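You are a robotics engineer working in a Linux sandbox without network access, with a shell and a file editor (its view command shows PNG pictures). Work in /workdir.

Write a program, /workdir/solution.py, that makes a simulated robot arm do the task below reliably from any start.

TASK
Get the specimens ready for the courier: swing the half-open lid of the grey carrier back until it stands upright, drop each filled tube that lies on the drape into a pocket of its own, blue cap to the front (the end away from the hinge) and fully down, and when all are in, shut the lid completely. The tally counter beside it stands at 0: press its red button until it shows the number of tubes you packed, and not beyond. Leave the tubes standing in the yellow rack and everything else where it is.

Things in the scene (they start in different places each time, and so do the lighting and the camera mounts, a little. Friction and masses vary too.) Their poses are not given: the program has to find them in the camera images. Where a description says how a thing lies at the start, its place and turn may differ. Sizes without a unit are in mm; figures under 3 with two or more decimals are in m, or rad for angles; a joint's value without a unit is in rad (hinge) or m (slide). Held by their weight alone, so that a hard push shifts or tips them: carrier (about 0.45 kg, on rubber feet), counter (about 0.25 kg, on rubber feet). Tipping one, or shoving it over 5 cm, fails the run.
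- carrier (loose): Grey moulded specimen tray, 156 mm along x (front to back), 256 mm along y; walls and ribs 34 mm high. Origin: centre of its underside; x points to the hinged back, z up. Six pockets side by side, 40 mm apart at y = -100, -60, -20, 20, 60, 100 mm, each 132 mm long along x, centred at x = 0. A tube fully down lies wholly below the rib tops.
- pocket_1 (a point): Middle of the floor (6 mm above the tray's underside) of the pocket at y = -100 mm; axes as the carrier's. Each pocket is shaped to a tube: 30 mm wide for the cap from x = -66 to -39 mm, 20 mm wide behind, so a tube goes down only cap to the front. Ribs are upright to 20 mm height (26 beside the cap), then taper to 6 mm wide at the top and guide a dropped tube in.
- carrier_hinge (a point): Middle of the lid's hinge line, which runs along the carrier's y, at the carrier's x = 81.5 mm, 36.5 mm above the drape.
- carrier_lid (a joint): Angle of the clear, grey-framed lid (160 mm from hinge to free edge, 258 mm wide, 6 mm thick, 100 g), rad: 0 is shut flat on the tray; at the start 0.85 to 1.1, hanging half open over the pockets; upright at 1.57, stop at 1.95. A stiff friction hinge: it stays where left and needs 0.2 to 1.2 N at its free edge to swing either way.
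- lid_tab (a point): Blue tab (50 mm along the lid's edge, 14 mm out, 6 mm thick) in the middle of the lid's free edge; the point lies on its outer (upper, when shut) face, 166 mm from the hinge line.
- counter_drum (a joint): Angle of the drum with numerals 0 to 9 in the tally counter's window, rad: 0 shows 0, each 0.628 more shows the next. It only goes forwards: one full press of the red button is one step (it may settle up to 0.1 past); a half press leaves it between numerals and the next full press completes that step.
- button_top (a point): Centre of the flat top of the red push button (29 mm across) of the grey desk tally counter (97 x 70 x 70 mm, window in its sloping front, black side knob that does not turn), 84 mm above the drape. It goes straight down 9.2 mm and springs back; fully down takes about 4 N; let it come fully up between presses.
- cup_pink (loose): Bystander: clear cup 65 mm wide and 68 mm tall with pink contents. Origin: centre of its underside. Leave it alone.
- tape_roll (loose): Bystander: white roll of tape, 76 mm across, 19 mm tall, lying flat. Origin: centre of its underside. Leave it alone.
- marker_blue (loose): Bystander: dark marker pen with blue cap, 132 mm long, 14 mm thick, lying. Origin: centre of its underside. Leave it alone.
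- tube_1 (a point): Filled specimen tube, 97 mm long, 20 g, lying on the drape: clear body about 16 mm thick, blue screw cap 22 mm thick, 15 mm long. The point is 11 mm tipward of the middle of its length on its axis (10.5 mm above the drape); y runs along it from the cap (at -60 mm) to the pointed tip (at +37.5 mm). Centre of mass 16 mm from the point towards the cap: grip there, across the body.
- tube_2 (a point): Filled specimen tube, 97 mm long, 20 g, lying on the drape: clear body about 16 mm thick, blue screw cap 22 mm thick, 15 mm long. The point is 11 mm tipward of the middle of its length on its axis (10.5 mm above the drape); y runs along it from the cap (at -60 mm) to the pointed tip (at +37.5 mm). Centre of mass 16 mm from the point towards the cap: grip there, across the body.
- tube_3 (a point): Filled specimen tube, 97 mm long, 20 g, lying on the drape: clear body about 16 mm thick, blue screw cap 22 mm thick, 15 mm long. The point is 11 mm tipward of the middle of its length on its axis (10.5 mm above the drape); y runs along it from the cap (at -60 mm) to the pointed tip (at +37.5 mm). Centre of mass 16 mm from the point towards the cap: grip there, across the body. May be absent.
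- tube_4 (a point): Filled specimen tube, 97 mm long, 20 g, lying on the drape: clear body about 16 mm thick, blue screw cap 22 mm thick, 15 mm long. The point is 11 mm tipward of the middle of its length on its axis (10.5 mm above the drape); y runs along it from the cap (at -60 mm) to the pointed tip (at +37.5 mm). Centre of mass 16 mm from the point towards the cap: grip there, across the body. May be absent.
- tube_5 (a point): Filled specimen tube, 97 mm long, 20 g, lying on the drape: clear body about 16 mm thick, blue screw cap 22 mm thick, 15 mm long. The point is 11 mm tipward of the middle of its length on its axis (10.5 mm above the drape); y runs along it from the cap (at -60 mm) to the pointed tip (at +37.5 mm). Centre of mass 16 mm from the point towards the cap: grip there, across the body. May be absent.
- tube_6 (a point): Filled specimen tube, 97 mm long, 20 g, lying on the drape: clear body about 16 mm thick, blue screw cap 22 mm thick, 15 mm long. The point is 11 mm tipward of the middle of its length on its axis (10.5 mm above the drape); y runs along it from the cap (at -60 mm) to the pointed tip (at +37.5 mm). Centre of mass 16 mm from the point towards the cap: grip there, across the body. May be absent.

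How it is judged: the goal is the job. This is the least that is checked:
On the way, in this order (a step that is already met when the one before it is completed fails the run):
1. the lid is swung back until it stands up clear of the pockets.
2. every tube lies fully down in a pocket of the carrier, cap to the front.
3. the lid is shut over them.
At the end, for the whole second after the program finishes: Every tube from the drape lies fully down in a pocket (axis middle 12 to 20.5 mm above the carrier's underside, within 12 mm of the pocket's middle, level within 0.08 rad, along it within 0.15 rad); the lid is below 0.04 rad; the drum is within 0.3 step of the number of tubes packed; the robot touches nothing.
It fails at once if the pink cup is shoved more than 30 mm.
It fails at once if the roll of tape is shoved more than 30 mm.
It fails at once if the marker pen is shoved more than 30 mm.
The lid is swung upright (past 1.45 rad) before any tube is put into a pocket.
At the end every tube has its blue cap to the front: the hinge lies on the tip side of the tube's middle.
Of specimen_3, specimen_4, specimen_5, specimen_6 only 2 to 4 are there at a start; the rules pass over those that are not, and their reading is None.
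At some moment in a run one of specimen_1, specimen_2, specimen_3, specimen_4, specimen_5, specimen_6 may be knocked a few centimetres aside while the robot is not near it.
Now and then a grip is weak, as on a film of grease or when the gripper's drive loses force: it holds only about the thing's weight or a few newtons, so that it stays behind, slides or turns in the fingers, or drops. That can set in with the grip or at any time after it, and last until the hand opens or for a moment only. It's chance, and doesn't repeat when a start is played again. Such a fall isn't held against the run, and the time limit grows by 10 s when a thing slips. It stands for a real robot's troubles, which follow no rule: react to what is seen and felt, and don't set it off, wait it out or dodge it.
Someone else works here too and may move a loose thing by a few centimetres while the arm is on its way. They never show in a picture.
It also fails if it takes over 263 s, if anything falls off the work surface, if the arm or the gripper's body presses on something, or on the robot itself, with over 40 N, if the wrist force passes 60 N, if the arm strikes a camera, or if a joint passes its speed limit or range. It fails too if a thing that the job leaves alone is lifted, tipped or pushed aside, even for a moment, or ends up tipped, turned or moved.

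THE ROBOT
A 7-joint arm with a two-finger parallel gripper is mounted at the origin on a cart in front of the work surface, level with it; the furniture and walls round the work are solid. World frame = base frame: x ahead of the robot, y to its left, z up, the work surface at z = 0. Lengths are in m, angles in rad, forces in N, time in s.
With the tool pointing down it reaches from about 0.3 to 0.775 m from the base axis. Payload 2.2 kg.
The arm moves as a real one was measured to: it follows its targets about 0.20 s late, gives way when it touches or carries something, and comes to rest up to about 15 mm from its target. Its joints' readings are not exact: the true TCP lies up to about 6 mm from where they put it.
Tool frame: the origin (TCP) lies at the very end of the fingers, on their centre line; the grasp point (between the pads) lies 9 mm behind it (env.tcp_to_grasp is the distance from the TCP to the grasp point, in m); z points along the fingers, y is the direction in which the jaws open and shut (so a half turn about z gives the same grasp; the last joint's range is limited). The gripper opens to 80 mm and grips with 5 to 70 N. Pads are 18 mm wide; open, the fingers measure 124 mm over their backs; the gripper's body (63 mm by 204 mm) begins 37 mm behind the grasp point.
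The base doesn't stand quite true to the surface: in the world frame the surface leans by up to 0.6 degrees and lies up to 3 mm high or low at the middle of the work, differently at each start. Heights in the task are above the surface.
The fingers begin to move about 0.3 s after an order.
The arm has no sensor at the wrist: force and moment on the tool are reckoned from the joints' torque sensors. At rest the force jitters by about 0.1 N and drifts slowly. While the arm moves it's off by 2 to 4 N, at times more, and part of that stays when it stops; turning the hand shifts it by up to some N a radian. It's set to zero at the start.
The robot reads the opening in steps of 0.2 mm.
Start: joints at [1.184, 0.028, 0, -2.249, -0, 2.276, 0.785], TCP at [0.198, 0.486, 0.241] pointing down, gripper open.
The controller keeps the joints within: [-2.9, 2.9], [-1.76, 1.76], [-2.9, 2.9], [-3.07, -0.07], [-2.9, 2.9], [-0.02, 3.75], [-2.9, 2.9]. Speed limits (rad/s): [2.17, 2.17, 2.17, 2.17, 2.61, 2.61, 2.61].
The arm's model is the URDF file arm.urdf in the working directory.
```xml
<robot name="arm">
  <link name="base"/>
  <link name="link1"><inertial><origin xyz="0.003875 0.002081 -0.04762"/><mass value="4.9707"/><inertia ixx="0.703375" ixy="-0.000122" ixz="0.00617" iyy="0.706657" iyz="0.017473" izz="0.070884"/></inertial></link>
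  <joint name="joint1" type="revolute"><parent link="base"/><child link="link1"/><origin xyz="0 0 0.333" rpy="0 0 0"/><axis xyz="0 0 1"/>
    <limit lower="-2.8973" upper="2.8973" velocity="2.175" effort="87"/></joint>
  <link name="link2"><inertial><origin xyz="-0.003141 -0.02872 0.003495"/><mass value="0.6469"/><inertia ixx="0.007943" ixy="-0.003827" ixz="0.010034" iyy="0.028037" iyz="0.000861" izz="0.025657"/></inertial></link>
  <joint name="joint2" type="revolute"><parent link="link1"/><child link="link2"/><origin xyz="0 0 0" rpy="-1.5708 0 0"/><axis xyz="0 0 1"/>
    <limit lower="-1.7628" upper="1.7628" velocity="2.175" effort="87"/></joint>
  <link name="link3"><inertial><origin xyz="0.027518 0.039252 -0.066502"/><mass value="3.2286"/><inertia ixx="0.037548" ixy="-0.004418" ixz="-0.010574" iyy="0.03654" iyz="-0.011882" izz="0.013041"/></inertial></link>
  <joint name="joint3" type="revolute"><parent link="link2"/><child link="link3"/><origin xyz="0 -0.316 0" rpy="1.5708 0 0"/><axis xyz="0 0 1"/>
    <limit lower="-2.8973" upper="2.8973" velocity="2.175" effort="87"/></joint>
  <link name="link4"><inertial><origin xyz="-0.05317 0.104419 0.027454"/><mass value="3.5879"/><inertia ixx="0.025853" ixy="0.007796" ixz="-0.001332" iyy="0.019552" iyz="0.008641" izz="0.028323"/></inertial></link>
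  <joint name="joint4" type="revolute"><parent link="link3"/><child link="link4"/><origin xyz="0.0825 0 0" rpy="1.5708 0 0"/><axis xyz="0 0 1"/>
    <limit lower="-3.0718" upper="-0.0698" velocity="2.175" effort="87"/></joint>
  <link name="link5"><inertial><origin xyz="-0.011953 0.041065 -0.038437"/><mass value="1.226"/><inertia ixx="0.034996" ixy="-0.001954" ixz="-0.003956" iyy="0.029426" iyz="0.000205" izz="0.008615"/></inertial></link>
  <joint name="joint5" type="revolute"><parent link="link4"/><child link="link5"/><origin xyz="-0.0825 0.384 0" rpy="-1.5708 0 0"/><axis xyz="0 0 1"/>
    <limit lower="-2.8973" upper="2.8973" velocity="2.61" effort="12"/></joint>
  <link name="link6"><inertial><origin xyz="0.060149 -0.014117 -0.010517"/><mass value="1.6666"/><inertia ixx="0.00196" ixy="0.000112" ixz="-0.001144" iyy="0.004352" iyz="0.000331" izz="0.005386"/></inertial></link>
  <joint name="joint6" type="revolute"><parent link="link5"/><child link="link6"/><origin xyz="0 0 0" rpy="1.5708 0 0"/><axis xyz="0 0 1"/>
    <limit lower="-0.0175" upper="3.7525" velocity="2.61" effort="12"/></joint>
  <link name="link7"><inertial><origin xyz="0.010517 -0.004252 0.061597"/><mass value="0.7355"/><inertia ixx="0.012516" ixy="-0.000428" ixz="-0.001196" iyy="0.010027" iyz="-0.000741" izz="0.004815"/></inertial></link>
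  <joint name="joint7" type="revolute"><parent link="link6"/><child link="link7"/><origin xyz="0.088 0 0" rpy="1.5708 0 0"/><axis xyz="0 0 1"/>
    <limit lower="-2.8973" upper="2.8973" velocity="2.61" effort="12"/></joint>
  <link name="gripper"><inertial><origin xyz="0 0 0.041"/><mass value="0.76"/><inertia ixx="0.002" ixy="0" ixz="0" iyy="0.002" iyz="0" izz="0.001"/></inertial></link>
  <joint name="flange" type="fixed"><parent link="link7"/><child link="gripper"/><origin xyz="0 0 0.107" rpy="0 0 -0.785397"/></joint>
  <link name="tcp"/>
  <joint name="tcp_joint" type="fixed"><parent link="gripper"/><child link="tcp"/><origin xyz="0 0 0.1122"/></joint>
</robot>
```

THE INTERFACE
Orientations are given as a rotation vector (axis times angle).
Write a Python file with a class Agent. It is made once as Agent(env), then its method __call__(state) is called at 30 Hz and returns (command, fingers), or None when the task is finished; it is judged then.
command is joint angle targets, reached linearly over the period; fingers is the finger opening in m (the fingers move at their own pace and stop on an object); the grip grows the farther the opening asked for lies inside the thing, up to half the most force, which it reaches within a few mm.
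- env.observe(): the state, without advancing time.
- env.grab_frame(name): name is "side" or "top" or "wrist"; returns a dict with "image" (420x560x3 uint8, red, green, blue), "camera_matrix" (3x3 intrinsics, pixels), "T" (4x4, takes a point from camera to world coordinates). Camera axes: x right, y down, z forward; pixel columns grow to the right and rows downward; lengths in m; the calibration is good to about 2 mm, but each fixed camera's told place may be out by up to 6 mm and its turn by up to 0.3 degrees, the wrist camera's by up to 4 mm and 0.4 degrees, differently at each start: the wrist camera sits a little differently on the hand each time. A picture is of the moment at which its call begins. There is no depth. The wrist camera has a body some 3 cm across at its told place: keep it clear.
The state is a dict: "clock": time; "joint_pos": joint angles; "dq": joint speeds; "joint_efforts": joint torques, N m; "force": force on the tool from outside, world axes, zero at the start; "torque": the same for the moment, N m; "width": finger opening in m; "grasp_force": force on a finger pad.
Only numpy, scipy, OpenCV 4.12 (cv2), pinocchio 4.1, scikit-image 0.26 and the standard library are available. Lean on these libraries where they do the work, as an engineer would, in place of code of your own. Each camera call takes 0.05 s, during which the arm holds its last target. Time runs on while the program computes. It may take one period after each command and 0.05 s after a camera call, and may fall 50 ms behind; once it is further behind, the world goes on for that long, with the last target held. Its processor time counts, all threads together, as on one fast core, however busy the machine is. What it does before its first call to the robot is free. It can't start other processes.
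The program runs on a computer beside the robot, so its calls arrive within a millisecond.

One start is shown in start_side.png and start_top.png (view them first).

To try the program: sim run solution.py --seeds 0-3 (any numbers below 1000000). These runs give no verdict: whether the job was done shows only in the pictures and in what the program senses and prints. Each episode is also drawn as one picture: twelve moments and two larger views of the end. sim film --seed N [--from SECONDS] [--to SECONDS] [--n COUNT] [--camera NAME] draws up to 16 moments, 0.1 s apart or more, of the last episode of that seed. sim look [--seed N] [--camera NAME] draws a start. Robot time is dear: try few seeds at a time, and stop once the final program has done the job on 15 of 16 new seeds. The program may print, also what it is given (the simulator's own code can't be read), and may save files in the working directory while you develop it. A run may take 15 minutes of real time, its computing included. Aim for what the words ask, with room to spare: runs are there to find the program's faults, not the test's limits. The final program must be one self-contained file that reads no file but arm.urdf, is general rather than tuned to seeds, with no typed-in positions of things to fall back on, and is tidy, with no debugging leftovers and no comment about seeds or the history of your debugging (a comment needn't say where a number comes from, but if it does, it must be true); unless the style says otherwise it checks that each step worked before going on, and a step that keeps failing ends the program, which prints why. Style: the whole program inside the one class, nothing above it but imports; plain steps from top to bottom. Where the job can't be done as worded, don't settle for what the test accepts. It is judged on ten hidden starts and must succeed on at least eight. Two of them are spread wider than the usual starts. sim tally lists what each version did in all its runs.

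View /workdir/start_side.png

View /workdir/start_top.png

```bash
cd /workdir; ls -la; sim --help; sim run --help; sim look --help; sim film --help; nproc; python3 -V
```

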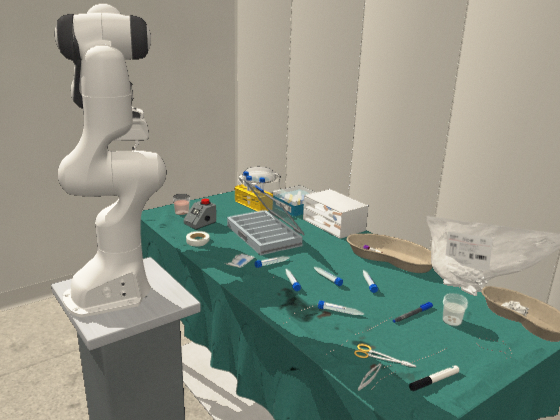

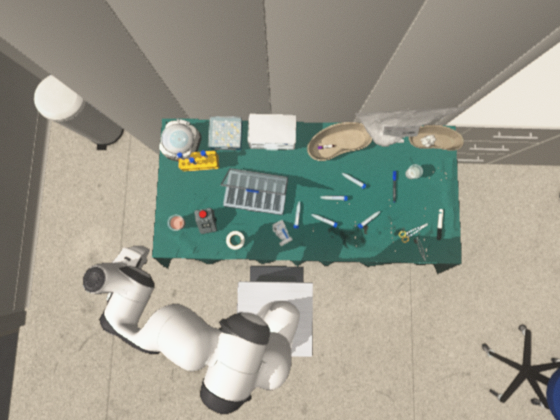

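```text
total 692
drwxr-xr-x  3 agent agent   4096 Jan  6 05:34 .
drwxr-xr-x 23 root  root    4096 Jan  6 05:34 ..
-rw-r--r--  1 agent agent   3571 Jan  1  1970 arm.urdf
drwxr-xr-x  2 agent agent   4096 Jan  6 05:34 pics
-rw-r--r--  1 agent agent 348038 Jan  1  1970 start_side.png
-rw-r--r--  1 agent agent 341511 Jan  1  1970 start_top.png
usage: sim [-h] {run,look,film,tally} ...

positional arguments:
  {run,look,film,tally}

options:
  -h, --help            show this help message and exit
usage: sim run [-h] [--seeds SEEDS] [--film] program

positional arguments:
  program

options:
  -h, --help     show this help message and exit
  --seeds SEEDS
  --film
usage: sim look [-h] [--seed SEED] [--camera CAMERA]

options:
  -h, --help       show this help message and exit
  --seed SEED
  --camera CAMERA
usage: sim film [-h] [--seed SEED] [--from START] [--to STOP] [--n N]
                [--camera CAMERA]

options:
  -h, --help       show this help message and exit
  --seed SEED
  --from START
  --to STOP
  --n N
  --camera CAMERA
4
Python 3.13.15
```

```bash
cd /workdir; for s in 0 1 2 3 4 5; do sim look --seed $s --camera top; done; sim look --seed 0 --camera wrist; sim look --seed 0; ls pics; sim tally; python3 -c "import matplotlib; print(matplotlib.__version__)"; pip list 2>/dev/null
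```

```text
picture: /workdir/pics/look_1.png
picture: /workdir/pics/look_2.png
picture: /workdir/pics/look_3.png
picture: /workdir/pics/look_4.png
picture: /workdir/pics/look_5.png
picture: /workdir/pics/look_6.png
picture: /workdir/pics/look_7.png
picture: /workdir/pics/look_8.png
look_1.png
look_2.png
look_3.png
look_4.png
look_5.png
look_6.png
look_7.png
look_8.png
no runs yet
Traceback (most recent call last):
  File "<string>", line 1, in <module>
    import matplotlib; print(matplotlib.__version__)
    ^^^^^^^^^^^^^^^^^
ModuleNotFoundError: No module named 'matplotlib'
```

```bash
cd /workdir; python3 -c "
import cv2,numpy as np
ims=[cv2.imread(f'pics/look_{i}.png') for i in range(1,9)]
print([i.shape for i in ims])
h,w=ims[0].shape[:2];s=w/560
c=[cv2.resize(i[int(105*s):int(280*s),int(145*s):int(470*s)],(812,437),interpolation=cv2.INTER_CUBIC) for i in ims[:6]]
cv2.imwrite('/tmp/m.png',np.vstack([np.hstack(c[i:i+2]) for i in (0,2,4)]))"
```

View /tmp/m.png

View /workdir/pics/look_7.png

```text
[(420, 560, 3), (420, 560, 3), (420, 560, 3), (420, 560, 3), (420, 560, 3), (420, 560, 3), (420, 560, 3), (420, 560, 3)]
```

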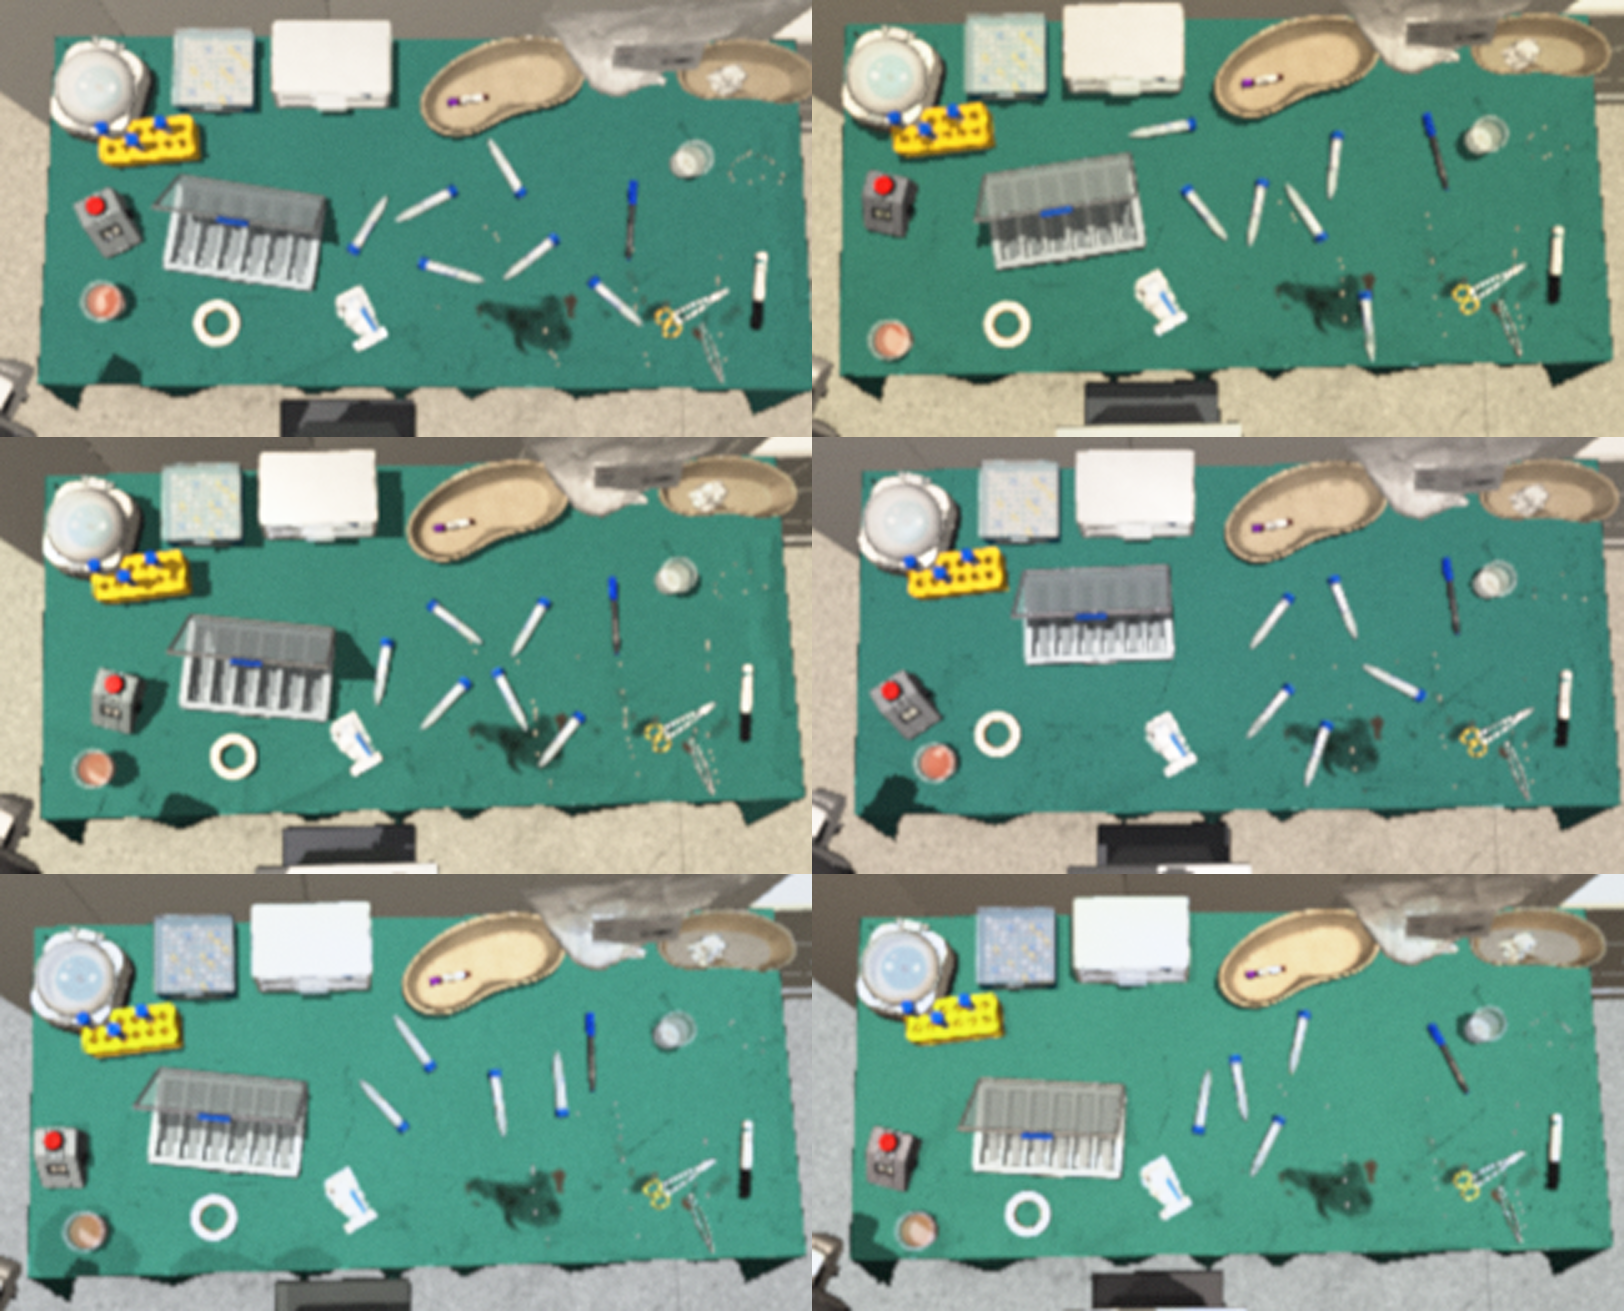

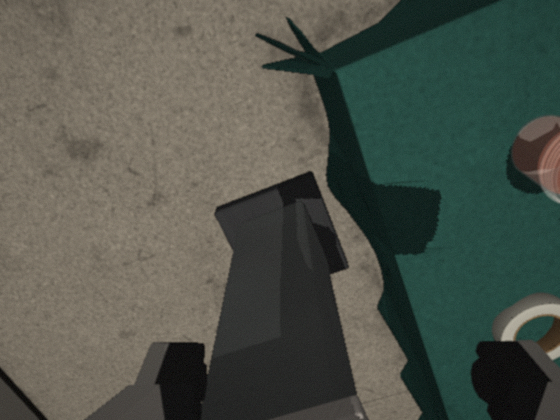

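```bash
cd /workdir; mkdir -p dev data; cat > dev/probe0.py <<'E'
import numpy as np, pinocchio as pin, pickle
class Agent:
    def __init__(s, env):
        s.env=env
        np.set_printoptions(precision=4,suppress=True)
        m=pin.buildModelFromUrdf('arm.urdf'); d=m.createData()
        st=env.observe(); print(st, env.tcp_to_grasp)
        pin.framesForwardKinematics(m,d,np.array(st['joint_pos'])); M=d.oMf[m.getFrameId('tcp')].homogeneous
        print(M)
        fr={}
        for n in ('side','top','wrist'):
            f=fr[n]=env.grab_frame(n); print(n,f['camera_matrix'],f['T'],sep='\n')
        print(np.linalg.inv(M)@f['T'])
        pickle.dump(fr,open('data/p0.pkl','wb'))
    def __call__(s,st): return None
E
sim run dev/probe0.py --seeds 0; ls data pics
```

```text
seed 0: ran (1.45 s)
  peaks (forces smoothed over 0.04 s; joint_speed as a share of its limit): {'wrist_N': 0.03, 'joint_speed': 0.0}
  printed:
    {'clock': 0.0, 'joint_pos': array([ 1.1839,  0.028 ,  0.0001, -2.2488, -0.    ,  2.2764,  0.7854]), 'dq': array([-0.0006, -0.0006, -0.0004, -0.0002,  0.0002,  0.0006, -0.0001]), 'joint_efforts': array([ -0.0684, -29.1032,  -0.0439,  20.9107,   0.4775,   2.2665,
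            -0.0192]), 'force': array([0., 0., 0.]), 'torque': array([-0.0016, -0.001 , -0.0024]), 'grasp_force': 0.0, 'width': 0.080523} 0.0088
    [[ 0.3772  0.9261 -0.0002  0.198 ]
     [ 0.9261 -0.3772 -0.0004  0.4862]
     [-0.0005 -0.     -1.      0.2409]
     [ 0.      0.      0.      1.    ]]
    side
    [[523.7668   0.     269.6231]
     [  0.     523.7668 212.2928]
     [  0.       0.       1.    ]]
    [[ 0.7976 -0.2396  0.5535 -0.4165]
     [-0.6026 -0.2777  0.7482 -1.2377]
     [-0.0256 -0.9303 -0.3659  0.7213]
     [ 0.      0.      0.      1.    ]]
    top
    [[339.739    0.     285.2655]
     [  0.     339.739  198.998 ]
     [  0.       0.       1.    ]]
    [[ 0.0026 -0.9924  0.1232  0.3237]
     [-1.     -0.0022  0.004  -0.012 ]
     [-0.0037 -0.1232 -0.9924  1.4814]
     [ 0.      0.      0.      1.    ]]
    wrist
    [[390.1246   0.     274.6468]
     [  0.     390.1246 208.4419]
     [  0.       0.       1.    ]]
    [[ 0.9266 -0.3481 -0.1425  0.2116]
     [-0.3762 -0.8572 -0.3518  0.5704]
     [ 0.0004  0.3796 -0.9252  0.3331]
     [ 0.      0.      0.      1.    ]]
    [[ 0.0012 -0.9253 -0.3792  0.0831]
     [ 1.      0.0009  0.0008 -0.0192]
     [-0.0004 -0.3792  0.9253 -0.0922]
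     [ 0.      0.      0.      1.    ]]
1 run
data:
p0.pkl

pics:
look_1.png
look_2.png
look_3.png
look_4.png
look_5.png
look_6.png
look_7.png
look_8.png
```

```bash
cd /workdir; mkdir -p data/looks; for s in $(seq 0 39); do p=$(sim look --seed $s --camera top | awk '{print $2}'); mv $p data/looks/top_$s.png; done; python3 -c "
import cv2,numpy as np
ims=[cv2.imread(f'data/looks/top_{i}.png') for i in range(6,30)]
c=[cv2.resize(i[105:280,145:470],(488,262),interpolation=cv2.INTER_CUBIC) for i in ims]
cv2.imwrite('/tmp/m.png',np.vstack([np.hstack(c[i:i+4]) for i in range(0,24,4)]))"
```

View /tmp/m.png

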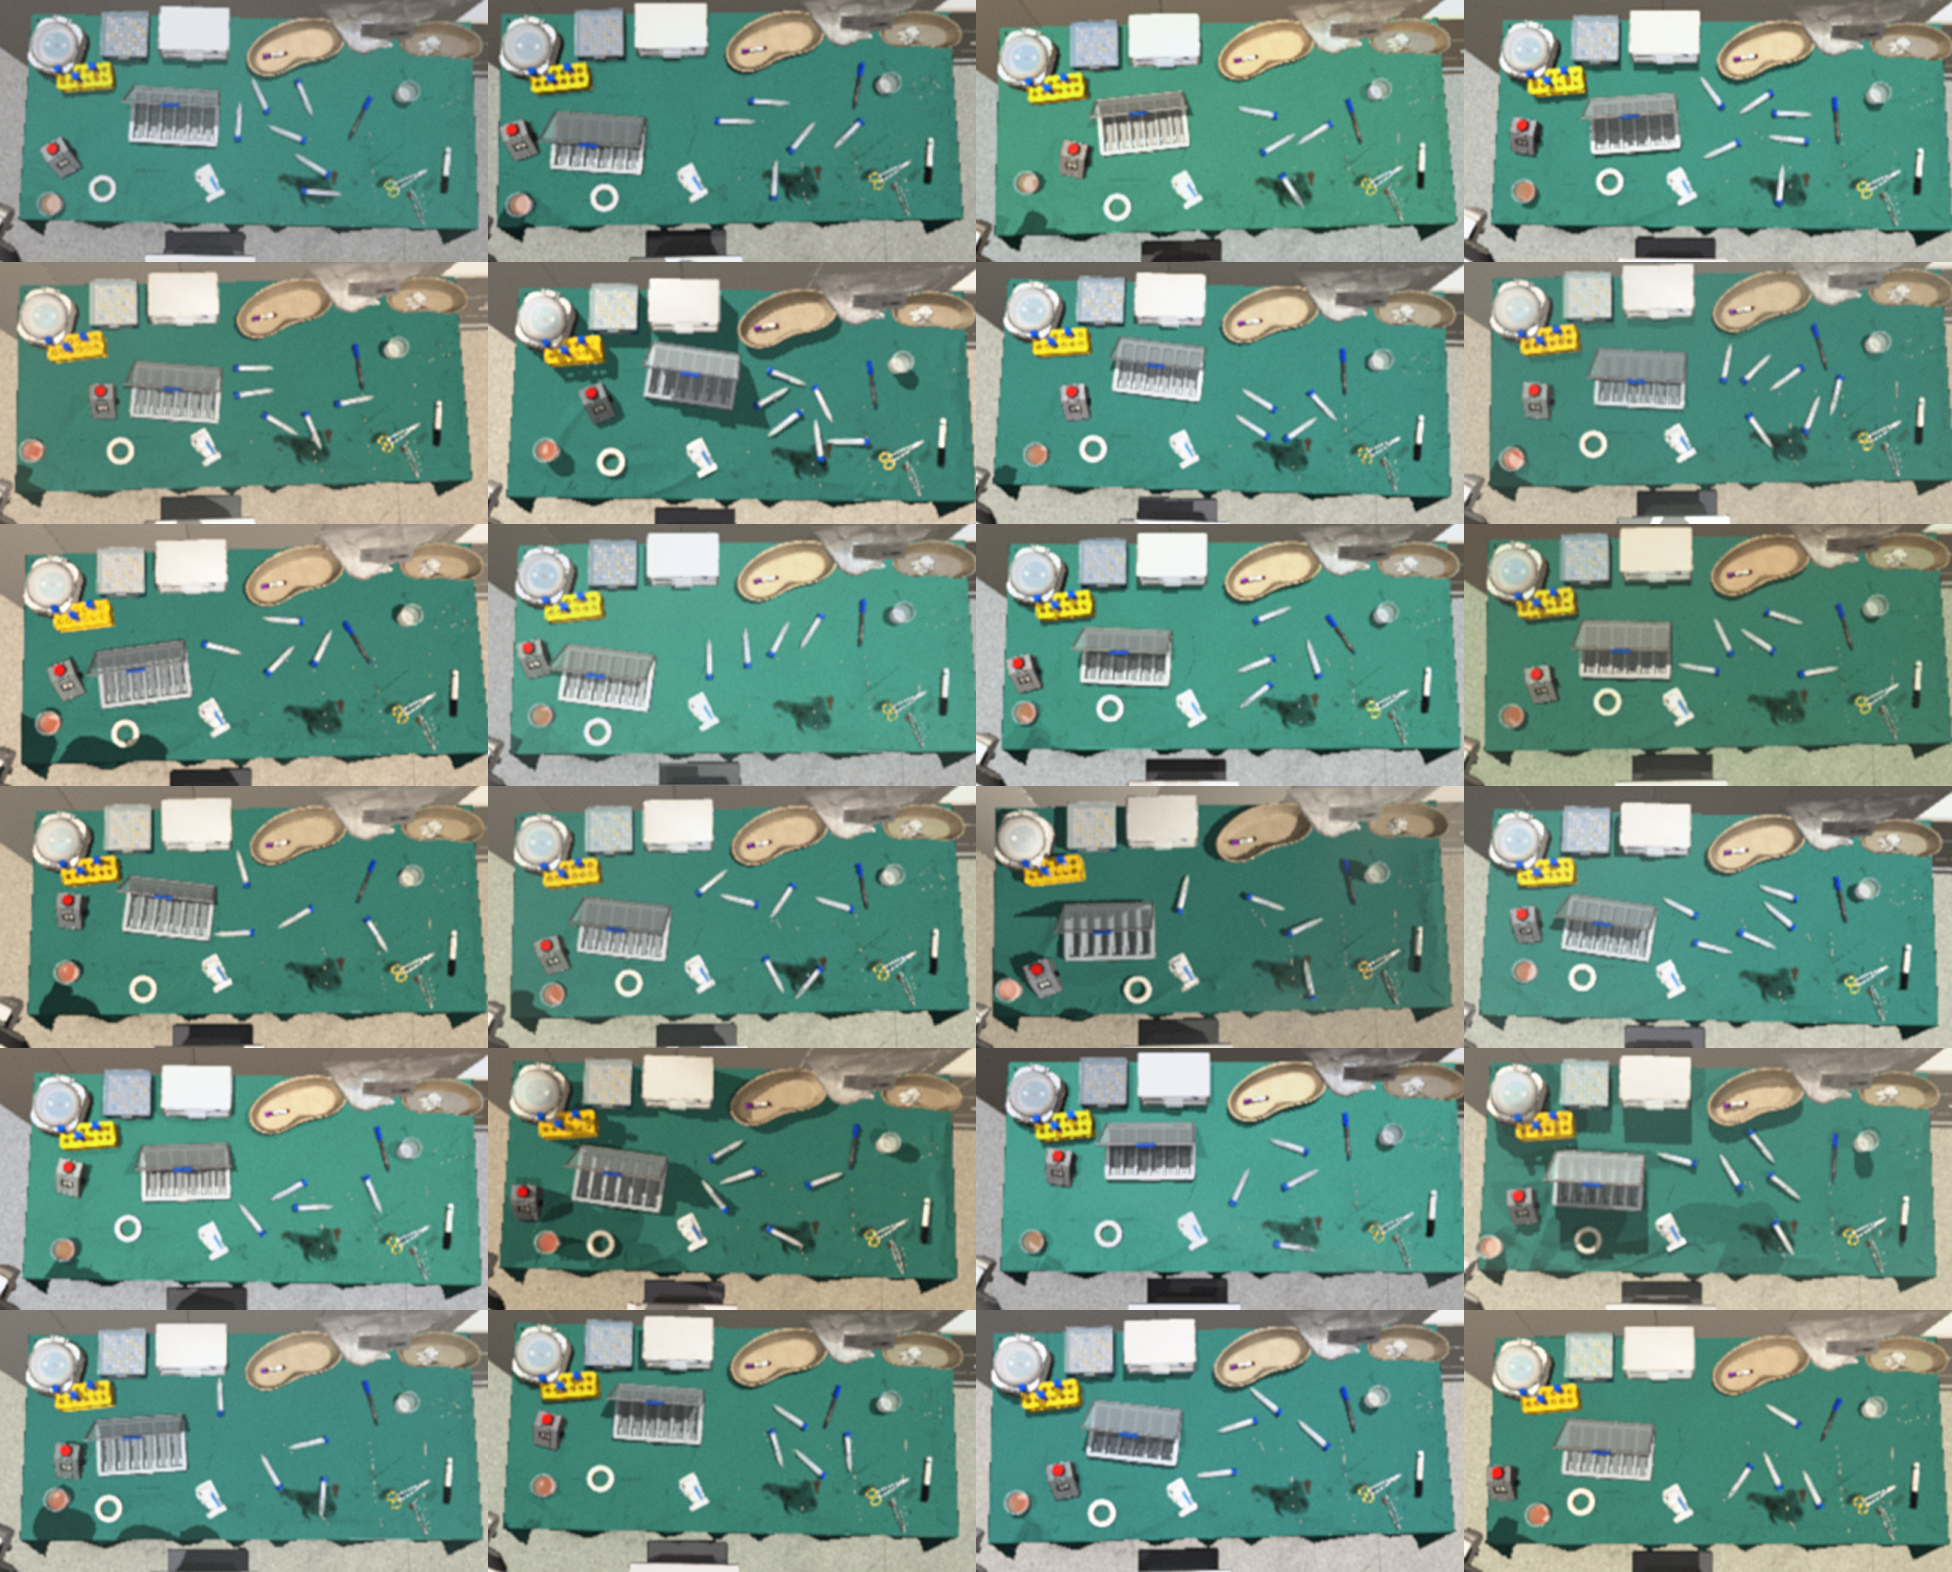

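```bash
cd /workdir; cat > /tmp/a.py <<'E'
import pickle,cv2,numpy as np
f=pickle.load(open('data/p0.pkl','rb'))['top']
K,T=f['camera_matrix'],f['T']; Ti=np.linalg.inv(T)
A=np.array([[0,-.001,.9],[-.001,0,.6],[0,0,.03],[0,0,1]])
im=cv2.warpPerspective(f['image'][...,::-1],K@Ti[:3]@A,(1400,700),flags=cv2.INTER_CUBIC|cv2.WARP_INVERSE_MAP)
for i in range(0,700,100): cv2.line(im,(0,i),(1400,i),(0,0,0),1); cv2.putText(im,f'{.9-i/1000:.1f}',(0,i+14),0,.5,(0,0,255))
for i in range(0,1400,100): cv2.line(im,(i,0),(i,700),(0,0,0),1); cv2.putText(im,f'{.6-i/1000:.1f}',(i,690),0,.5,(0,0,255))
cv2.imwrite('/tmp/m.png',im)
E
python3 /tmp/a.py
```

View /tmp/m.png

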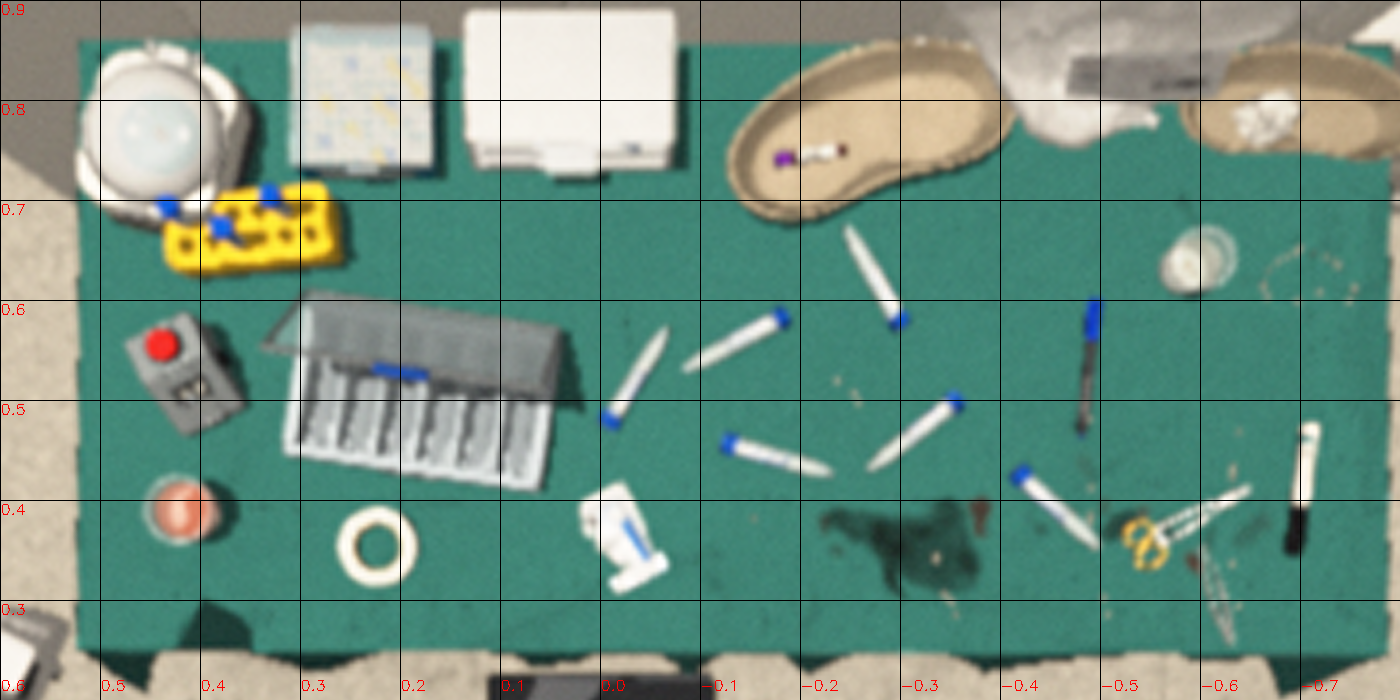

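```bash
cd /workdir; cat > dev/probe1.py <<'E'
import numpy as np, pinocchio as pin, pickle
from scipy.spatial.transform import Rotation as Ro
class Agent:
    def __init__(s, env):
        s.env=env
        np.set_printoptions(precision=4,suppress=True)
        s.m=pin.buildModelFromUrdf('arm.urdf'); s.d=s.m.createData(); s.f=s.m.getFrameId('tcp')
        if env is None: return
        s.st=env.observe(); s.q=np.array(s.st['joint_pos']); M=s.fk(s.q)
        s.p=M[:3,3].copy(); s.yaw=np.arctan2(M[1,0],M[0,0]); s.w=.08
        s.log=[]; s.fr={}; s.g=s.run(); s.ki=0; s.I=np.zeros(7); s.hist=[s.q]*10
    def fk(s,q):
        pin.framesForwardKinematics(s.m,s.d,np.array(q)); return s.d.oMf[s.f].homogeneous.copy()
    def ik(s,p,yaw,q,q3=0):
        G=pin.SE3(Ro.from_euler('xz',[np.pi,yaw]).as_matrix(),np.array(p,float)); q=q.copy(); q[2]=q3; ix=[0,1,3,4,5,6]
        for i in range(40):
            J=pin.computeFrameJacobian(s.m,s.d,q,s.f); pin.framesForwardKinematics(s.m,s.d,q)
            e=pin.log6(s.d.oMf[s.f].actInv(G)).vector
            if np.abs(e).max()<1e-5: break
            q[ix]+=np.clip(np.linalg.solve(J[:,ix],e),-.3,.3)
        return q
    def move(s,p,yaw,T,wait=.8):
        p0,y0=s.p.copy(),s.yaw; n=int(T*30)
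        for i in range(1,n+1):
            u=i/n;u=u**3*(10-15*u+6*u*u); s.p=p0+(np.array(p)-p0)*u; s.yaw=y0+(yaw-y0)*u
            s.q=s.ik(s.p,s.yaw,s.q); yield
        for i in range(int(wait*30)): yield
        print(round(s.st['clock'],1),s.p,(s.fk(s.st['joint_pos'])[:3,3]-s.p)*1000,s.st['force'].round(1),s.st['width'],round(s.st['grasp_force'],1))
    def snap(s,n,cams=('wrist',)):
        for c in cams:
            f=s.env.grab_frame(c); f['tcp']=s.fk(s.st['joint_pos']); f['w']=s.st['width']; s.fr[n+'_'+c]=f
    def run(s):
        cy=-.15; C=lambda x,y,z: np.array([.505+x*np.cos(cy)-y*np.sin(cy),.175+x*np.sin(cy)+y*np.cos(cy),z]); Y=np.pi+cy
        yield from s.move([.47,.39,.24],3.4,2.5); s.snap('counter')
        yield from s.move(C(-.08,0,.28),Y,1.5); s.snap('car1')
        s.w=0
        yield from s.move(C(-.08,0,.17),Y,1); s.snap('car2')
        s.ki=2.5
        yield from s.move(C(-.05,0,.15),Y,1,1.5); s.snap('car3')
        for a in (1.,1.3,1.63):
            yield from s.move(C(.0815-.174*np.cos(a)-.012,0,.0365+.174*np.sin(a)-.02),Y,1,0.2)
        yield from s.move(C(-.03,0,.22),Y,1); s.snap('car4',('wrist','side','top'))
        yield from s.move(C(-.016,0,.12),Y,1); s.snap('car5'); s.w=.045
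        ty=1.3
        yield from s.move([.447,-.165,.12],ty,2); s.snap('tube1',('wrist','side','top'))
        yield from s.move([.447,-.165,.05],ty,.8); s.snap('tube2')
        f0=s.st['force'][2]
        while s.st['force'][2]-f0<6 and s.p[2]>-.02:
            s.p[2]-=.001; s.q=s.ik(s.p,s.yaw,s.q); yield
        z=s.fk(s.st['joint_pos'])[2,3]; print('touch',z)
        yield from s.move([.447,-.165,z+.002],ty,.2,.4); s.w=0
        yield from s.move(s.p,ty,.2,1); s.snap('tube3')
        yield from s.move([.447,-.165,.07],ty,.8); s.snap('tube4')
        yield from s.move(C(-.016,.02,.07),Y,2); s.snap('put1')
        yield from s.move(C(-.016,.02,.04+z),Y,.6); s.snap('put2'); s.w=.035
        yield from s.move(s.p,Y,.3); s.snap('put3')
        yield from s.move(C(-.016,.0,.12),Y,.8); s.snap('put4'); s.w=0
        yield from s.move(C(-.05,.0,.25),Y,.8,0)
        yield from s.move([.547,.422,.25],3.6,1.5,0)
        yield from s.move([.547,.422,.14],3.6,1); s.snap('but1')
        yield from s.move([.547,.422,.10],3.6,.6); s.snap('but2')
        for k in range(7):
            f0=s.st['force'][2]; s.ki=0
            while s.st['force'][2]-f0<10 and s.p[2]>.04:
                s.p[2]-=.001; s.q=s.ik(s.p,s.yaw,s.q); yield
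            yield from s.move(s.p,3.6,.1,.3)
            yield from s.move([.547,.422,.10],3.6,.5,.5); s.snap(f'cnt{k+1}')
        pickle.dump((s.fr,s.log),open('data/p1.pkl','wb'))
    def __call__(s,st):
        s.st=st
        try: next(s.g)
        except StopIteration: return None
        s.hist.append(s.q); s.I+=s.ki/30*(s.hist[-7]-st['joint_pos'])
        s.log.append((st,s.q,s.I.copy(),s.w))
        return s.q+s.I,s.w
E
python3 - <<'E'
import sys; sys.path.insert(0,'dev')
from probe1 import *
a=Agent(None)
for r in (.35,.5,.7,.77):
  for q3 in (0,.3,.6):
    print(r,a.ik([r,0,.01],0,np.array([0,.4,0,-2,0,2.4,.785]),q3))
E
sim run dev/probe1.py --seeds 0
```

```text
0.35 [-0.0001  0.2956  0.     -2.8238 -0.0003  3.1193  0.7856]
0.35 [-0.5194  0.3404  0.3    -2.7444 -0.9506  3.02    1.4968]
0.35 [-0.868   0.4158  0.6    -2.704  -1.2117  2.8955  1.678 ]
0.5 [-0.      0.4909  0.     -2.3566 -0.      2.8475  0.7854]
0.5 [-0.3683  0.5225  0.3    -2.3365 -0.4645  2.8061  1.1209]
0.5 [-0.7067  0.6213  0.6    -2.2952 -0.8469  2.6874  1.38  ]
0.7 [ 0.      0.897   0.     -1.5316 -0.      2.4286  0.7854]
0.7 [-0.2524  0.9295  0.3    -1.5208 -0.3566  2.396   0.9832]
0.7 [-0.4837  1.0286  0.6    -1.4939 -0.7047  2.2986  1.1559]
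0.77 [ 0.      1.1505  0.     -1.0443 -0.      2.1948  0.7854]
0.77 [-0.1784  1.1776  0.3    -1.0355 -0.3368  2.1695  0.9198]
0.77 [-0.3371  1.2559  0.6    -1.0134 -0.6698  2.0969  1.0356]
seed 0: ran (60.38 s)
  peaks (forces smoothed over 0.04 s; joint_speed as a share of its limit): {'wrist_N': 13.39, 'joint_speed': 0.77}; upsets: ['specimen_2 knocked at 46.3 s']
  printed:
    3.3 [0.47 0.39 0.24] [-3.5651 -2.5125 -2.8763] [-4.7 -6.1 -0.9] 0.079902 0.0
    5.7 [0.4259 0.187  0.28  ] [ 6.5685  1.8862 -5.2424] [-6.5 -5.   0.1] 0.079902 0.0
    7.5 [0.4259 0.187  0.17  ] [-1.6443 -1.8411 -2.5974] [-6.4 -3.7 -0.3] 0.000414 0.0
    10.1 [0.4556 0.1825 0.15  ] [4.8412 2.1831 0.0805] [-7.  -4.5 -0.1] 0.000414 0.0
    11.3 [0.4808 0.1787 0.1629] [-2.6869 -1.6499  7.3243] [-7.5 -4.5 -1. ] 0.000414 0.0
    12.5 [0.5277 0.1716 0.1842] [ 3.3572 -0.6805  0.7844] [-5.3 -4.4  0.8] 0.000414 0.6
    13.7 [0.5839 0.1631 0.1902] [ 4.6718 -1.5415 -3.1609] [-6.4 -5.2 -0. ] 0.000414 0.3
    15.5 [0.4753 0.1795 0.22  ] [-10.784   -2.9199   2.2022] [-7.  -4.7 -0.3] 0.000414 0.0
    17.4 [0.4892 0.1774 0.12  ] [ 7.2035  2.2627 -2.838 ] [-7.2 -6.5 -1.3] 0.000414 0.0
    20.3 [ 0.447 -0.165  0.12 ] [ 2.5804  1.0788 -2.221 ] [-1.1  0.7 -0.2] 0.044919 0.0
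    22.1 [ 0.447 -0.165  0.05 ] [ 4.1651 -2.4285 -5.8707] [-1.9  1.   0.3] 0.044919 0.0
    touch 0.002193468425517986
    24.5 [ 0.447  -0.165   0.0042] [-0.7342  0.0761 -1.9528] [-8.3  3.1  8.9] 0.044919 5.0
    25.7 [ 0.447  -0.165   0.0042] [ 3.3678 -1.3306 -1.5483] [-1.1  0.2 -0.7] 0.016146 35.0
    27.4 [ 0.447 -0.165  0.07 ] [-7.6543  2.759   6.5481] [ 0.   0.4 -1.5] 0.016146 35.0
    30.2 [0.4922 0.1972 0.07  ] [ 4.0489  0.5299 -4.0571] [-5.9 -3.4 -0.6] 0.016146 35.0
    31.6 [0.4922 0.1972 0.0422] [-1.1664 -1.4409 -1.7682] [-6.4 -4.5 -0. ] 0.016146 35.0
    32.8 [0.4922 0.1972 0.0422] [ 0.5901  0.4453 -0.413 ] [-6.4 -5.  -0.1] 0.034983 0.0
    34.5 [0.4892 0.1774 0.12  ] [-8.7734 -3.7897  5.242 ] [-5.6 -5.2 -0. ] 0.034983 0.0
    35.3 [0.4556 0.1825 0.25  ] [ 14.9368   2.3469 -14.1299] [-6.7 -4.2  1.4] 0.000414 0.0
    36.8 [0.547 0.422 0.25 ] [  0.9986   3.9855 -16.1636] [-4.5 -6.3  0. ] 0.000414 0.0
    38.6 [0.547 0.422 0.14 ] [ 0.9825  0.0918 -0.4126] [-5.5 -7.  -1.4] 0.000414 0.0
    40.0 [0.547 0.422 0.1  ] [ 0.0693  0.1718 -3.34  ] [-4.8 -6.4 -1.5] 0.000414 0.0
    41.7 [0.547 0.422 0.063] [ 0.867   0.6976 17.2536] [-6.4 -7.1  6.6] 0.000414 3.8
    42.7 [0.547 0.422 0.1  ] [ 5.0653  4.0286 -2.8037] [-4.4 -7.  -0.5] 0.000414 0.0
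    44.5 [0.547 0.422 0.062] [ 3.0157  2.4603 18.1586] [-6.8 -8.3  7. ] 0.000414 4.2
    45.5 [0.547 0.422 0.1  ] [ 5.3033  4.1391 -2.6216] [-5.3 -7.  -1. ] 0.000414 0.0
    47.2 [0.547 0.422 0.062] [ 3.1951  2.5337 18.1478] [-5.3 -7.2  8.8] 0.000414 4.3
    48.2 [0.547 0.422 0.1  ] [ 5.472   4.2323 -2.6053] [-4.2 -6.8 -1.1] 0.000414 0.0
    49.9 [0.547 0.422 0.062] [ 3.3499  2.6213 18.1343] [-6.  -8.3  7.8] 0.000414 4.3
    50.9 [0.547 0.422 0.1  ] [ 5.6172  4.311  -2.5872] [-5.  -6.8 -1.1] 0.000414 0.0
    52.6 [0.547 0.422 0.062] [ 3.4844  2.6962 18.1286] [-5.9 -8.3  6.4] 0.000414 4.4
    53.6 [0.547 0.422 0.1  ] [ 5.7451  4.379  -2.5705] [-5.8 -6.2 -0.9] 0.000414 0.0
    55.3 [0.547 0.422 0.062] [ 3.6063  2.7675 18.1212] [-7.  -6.6  7.1] 0.000414 4.4
    56.3 [0.547 0.422 0.1  ] [ 5.8551  4.4357 -2.5578] [-5.3 -7.5 -2. ] 0.000414 0.0
    58.0 [0.547 0.422 0.062] [ 3.7028  2.8213 18.1146] [-6.5 -7.8  8.4] 0.000414 4.4
    59.0 [0.547 0.422 0.1  ] [ 5.9433  4.4923 -2.5485] [-4.9 -5.3 -1.4] 0.000414 0.0
seed 0 drawn, picture: /workdir/pics/film_2_0.png
1 run
```

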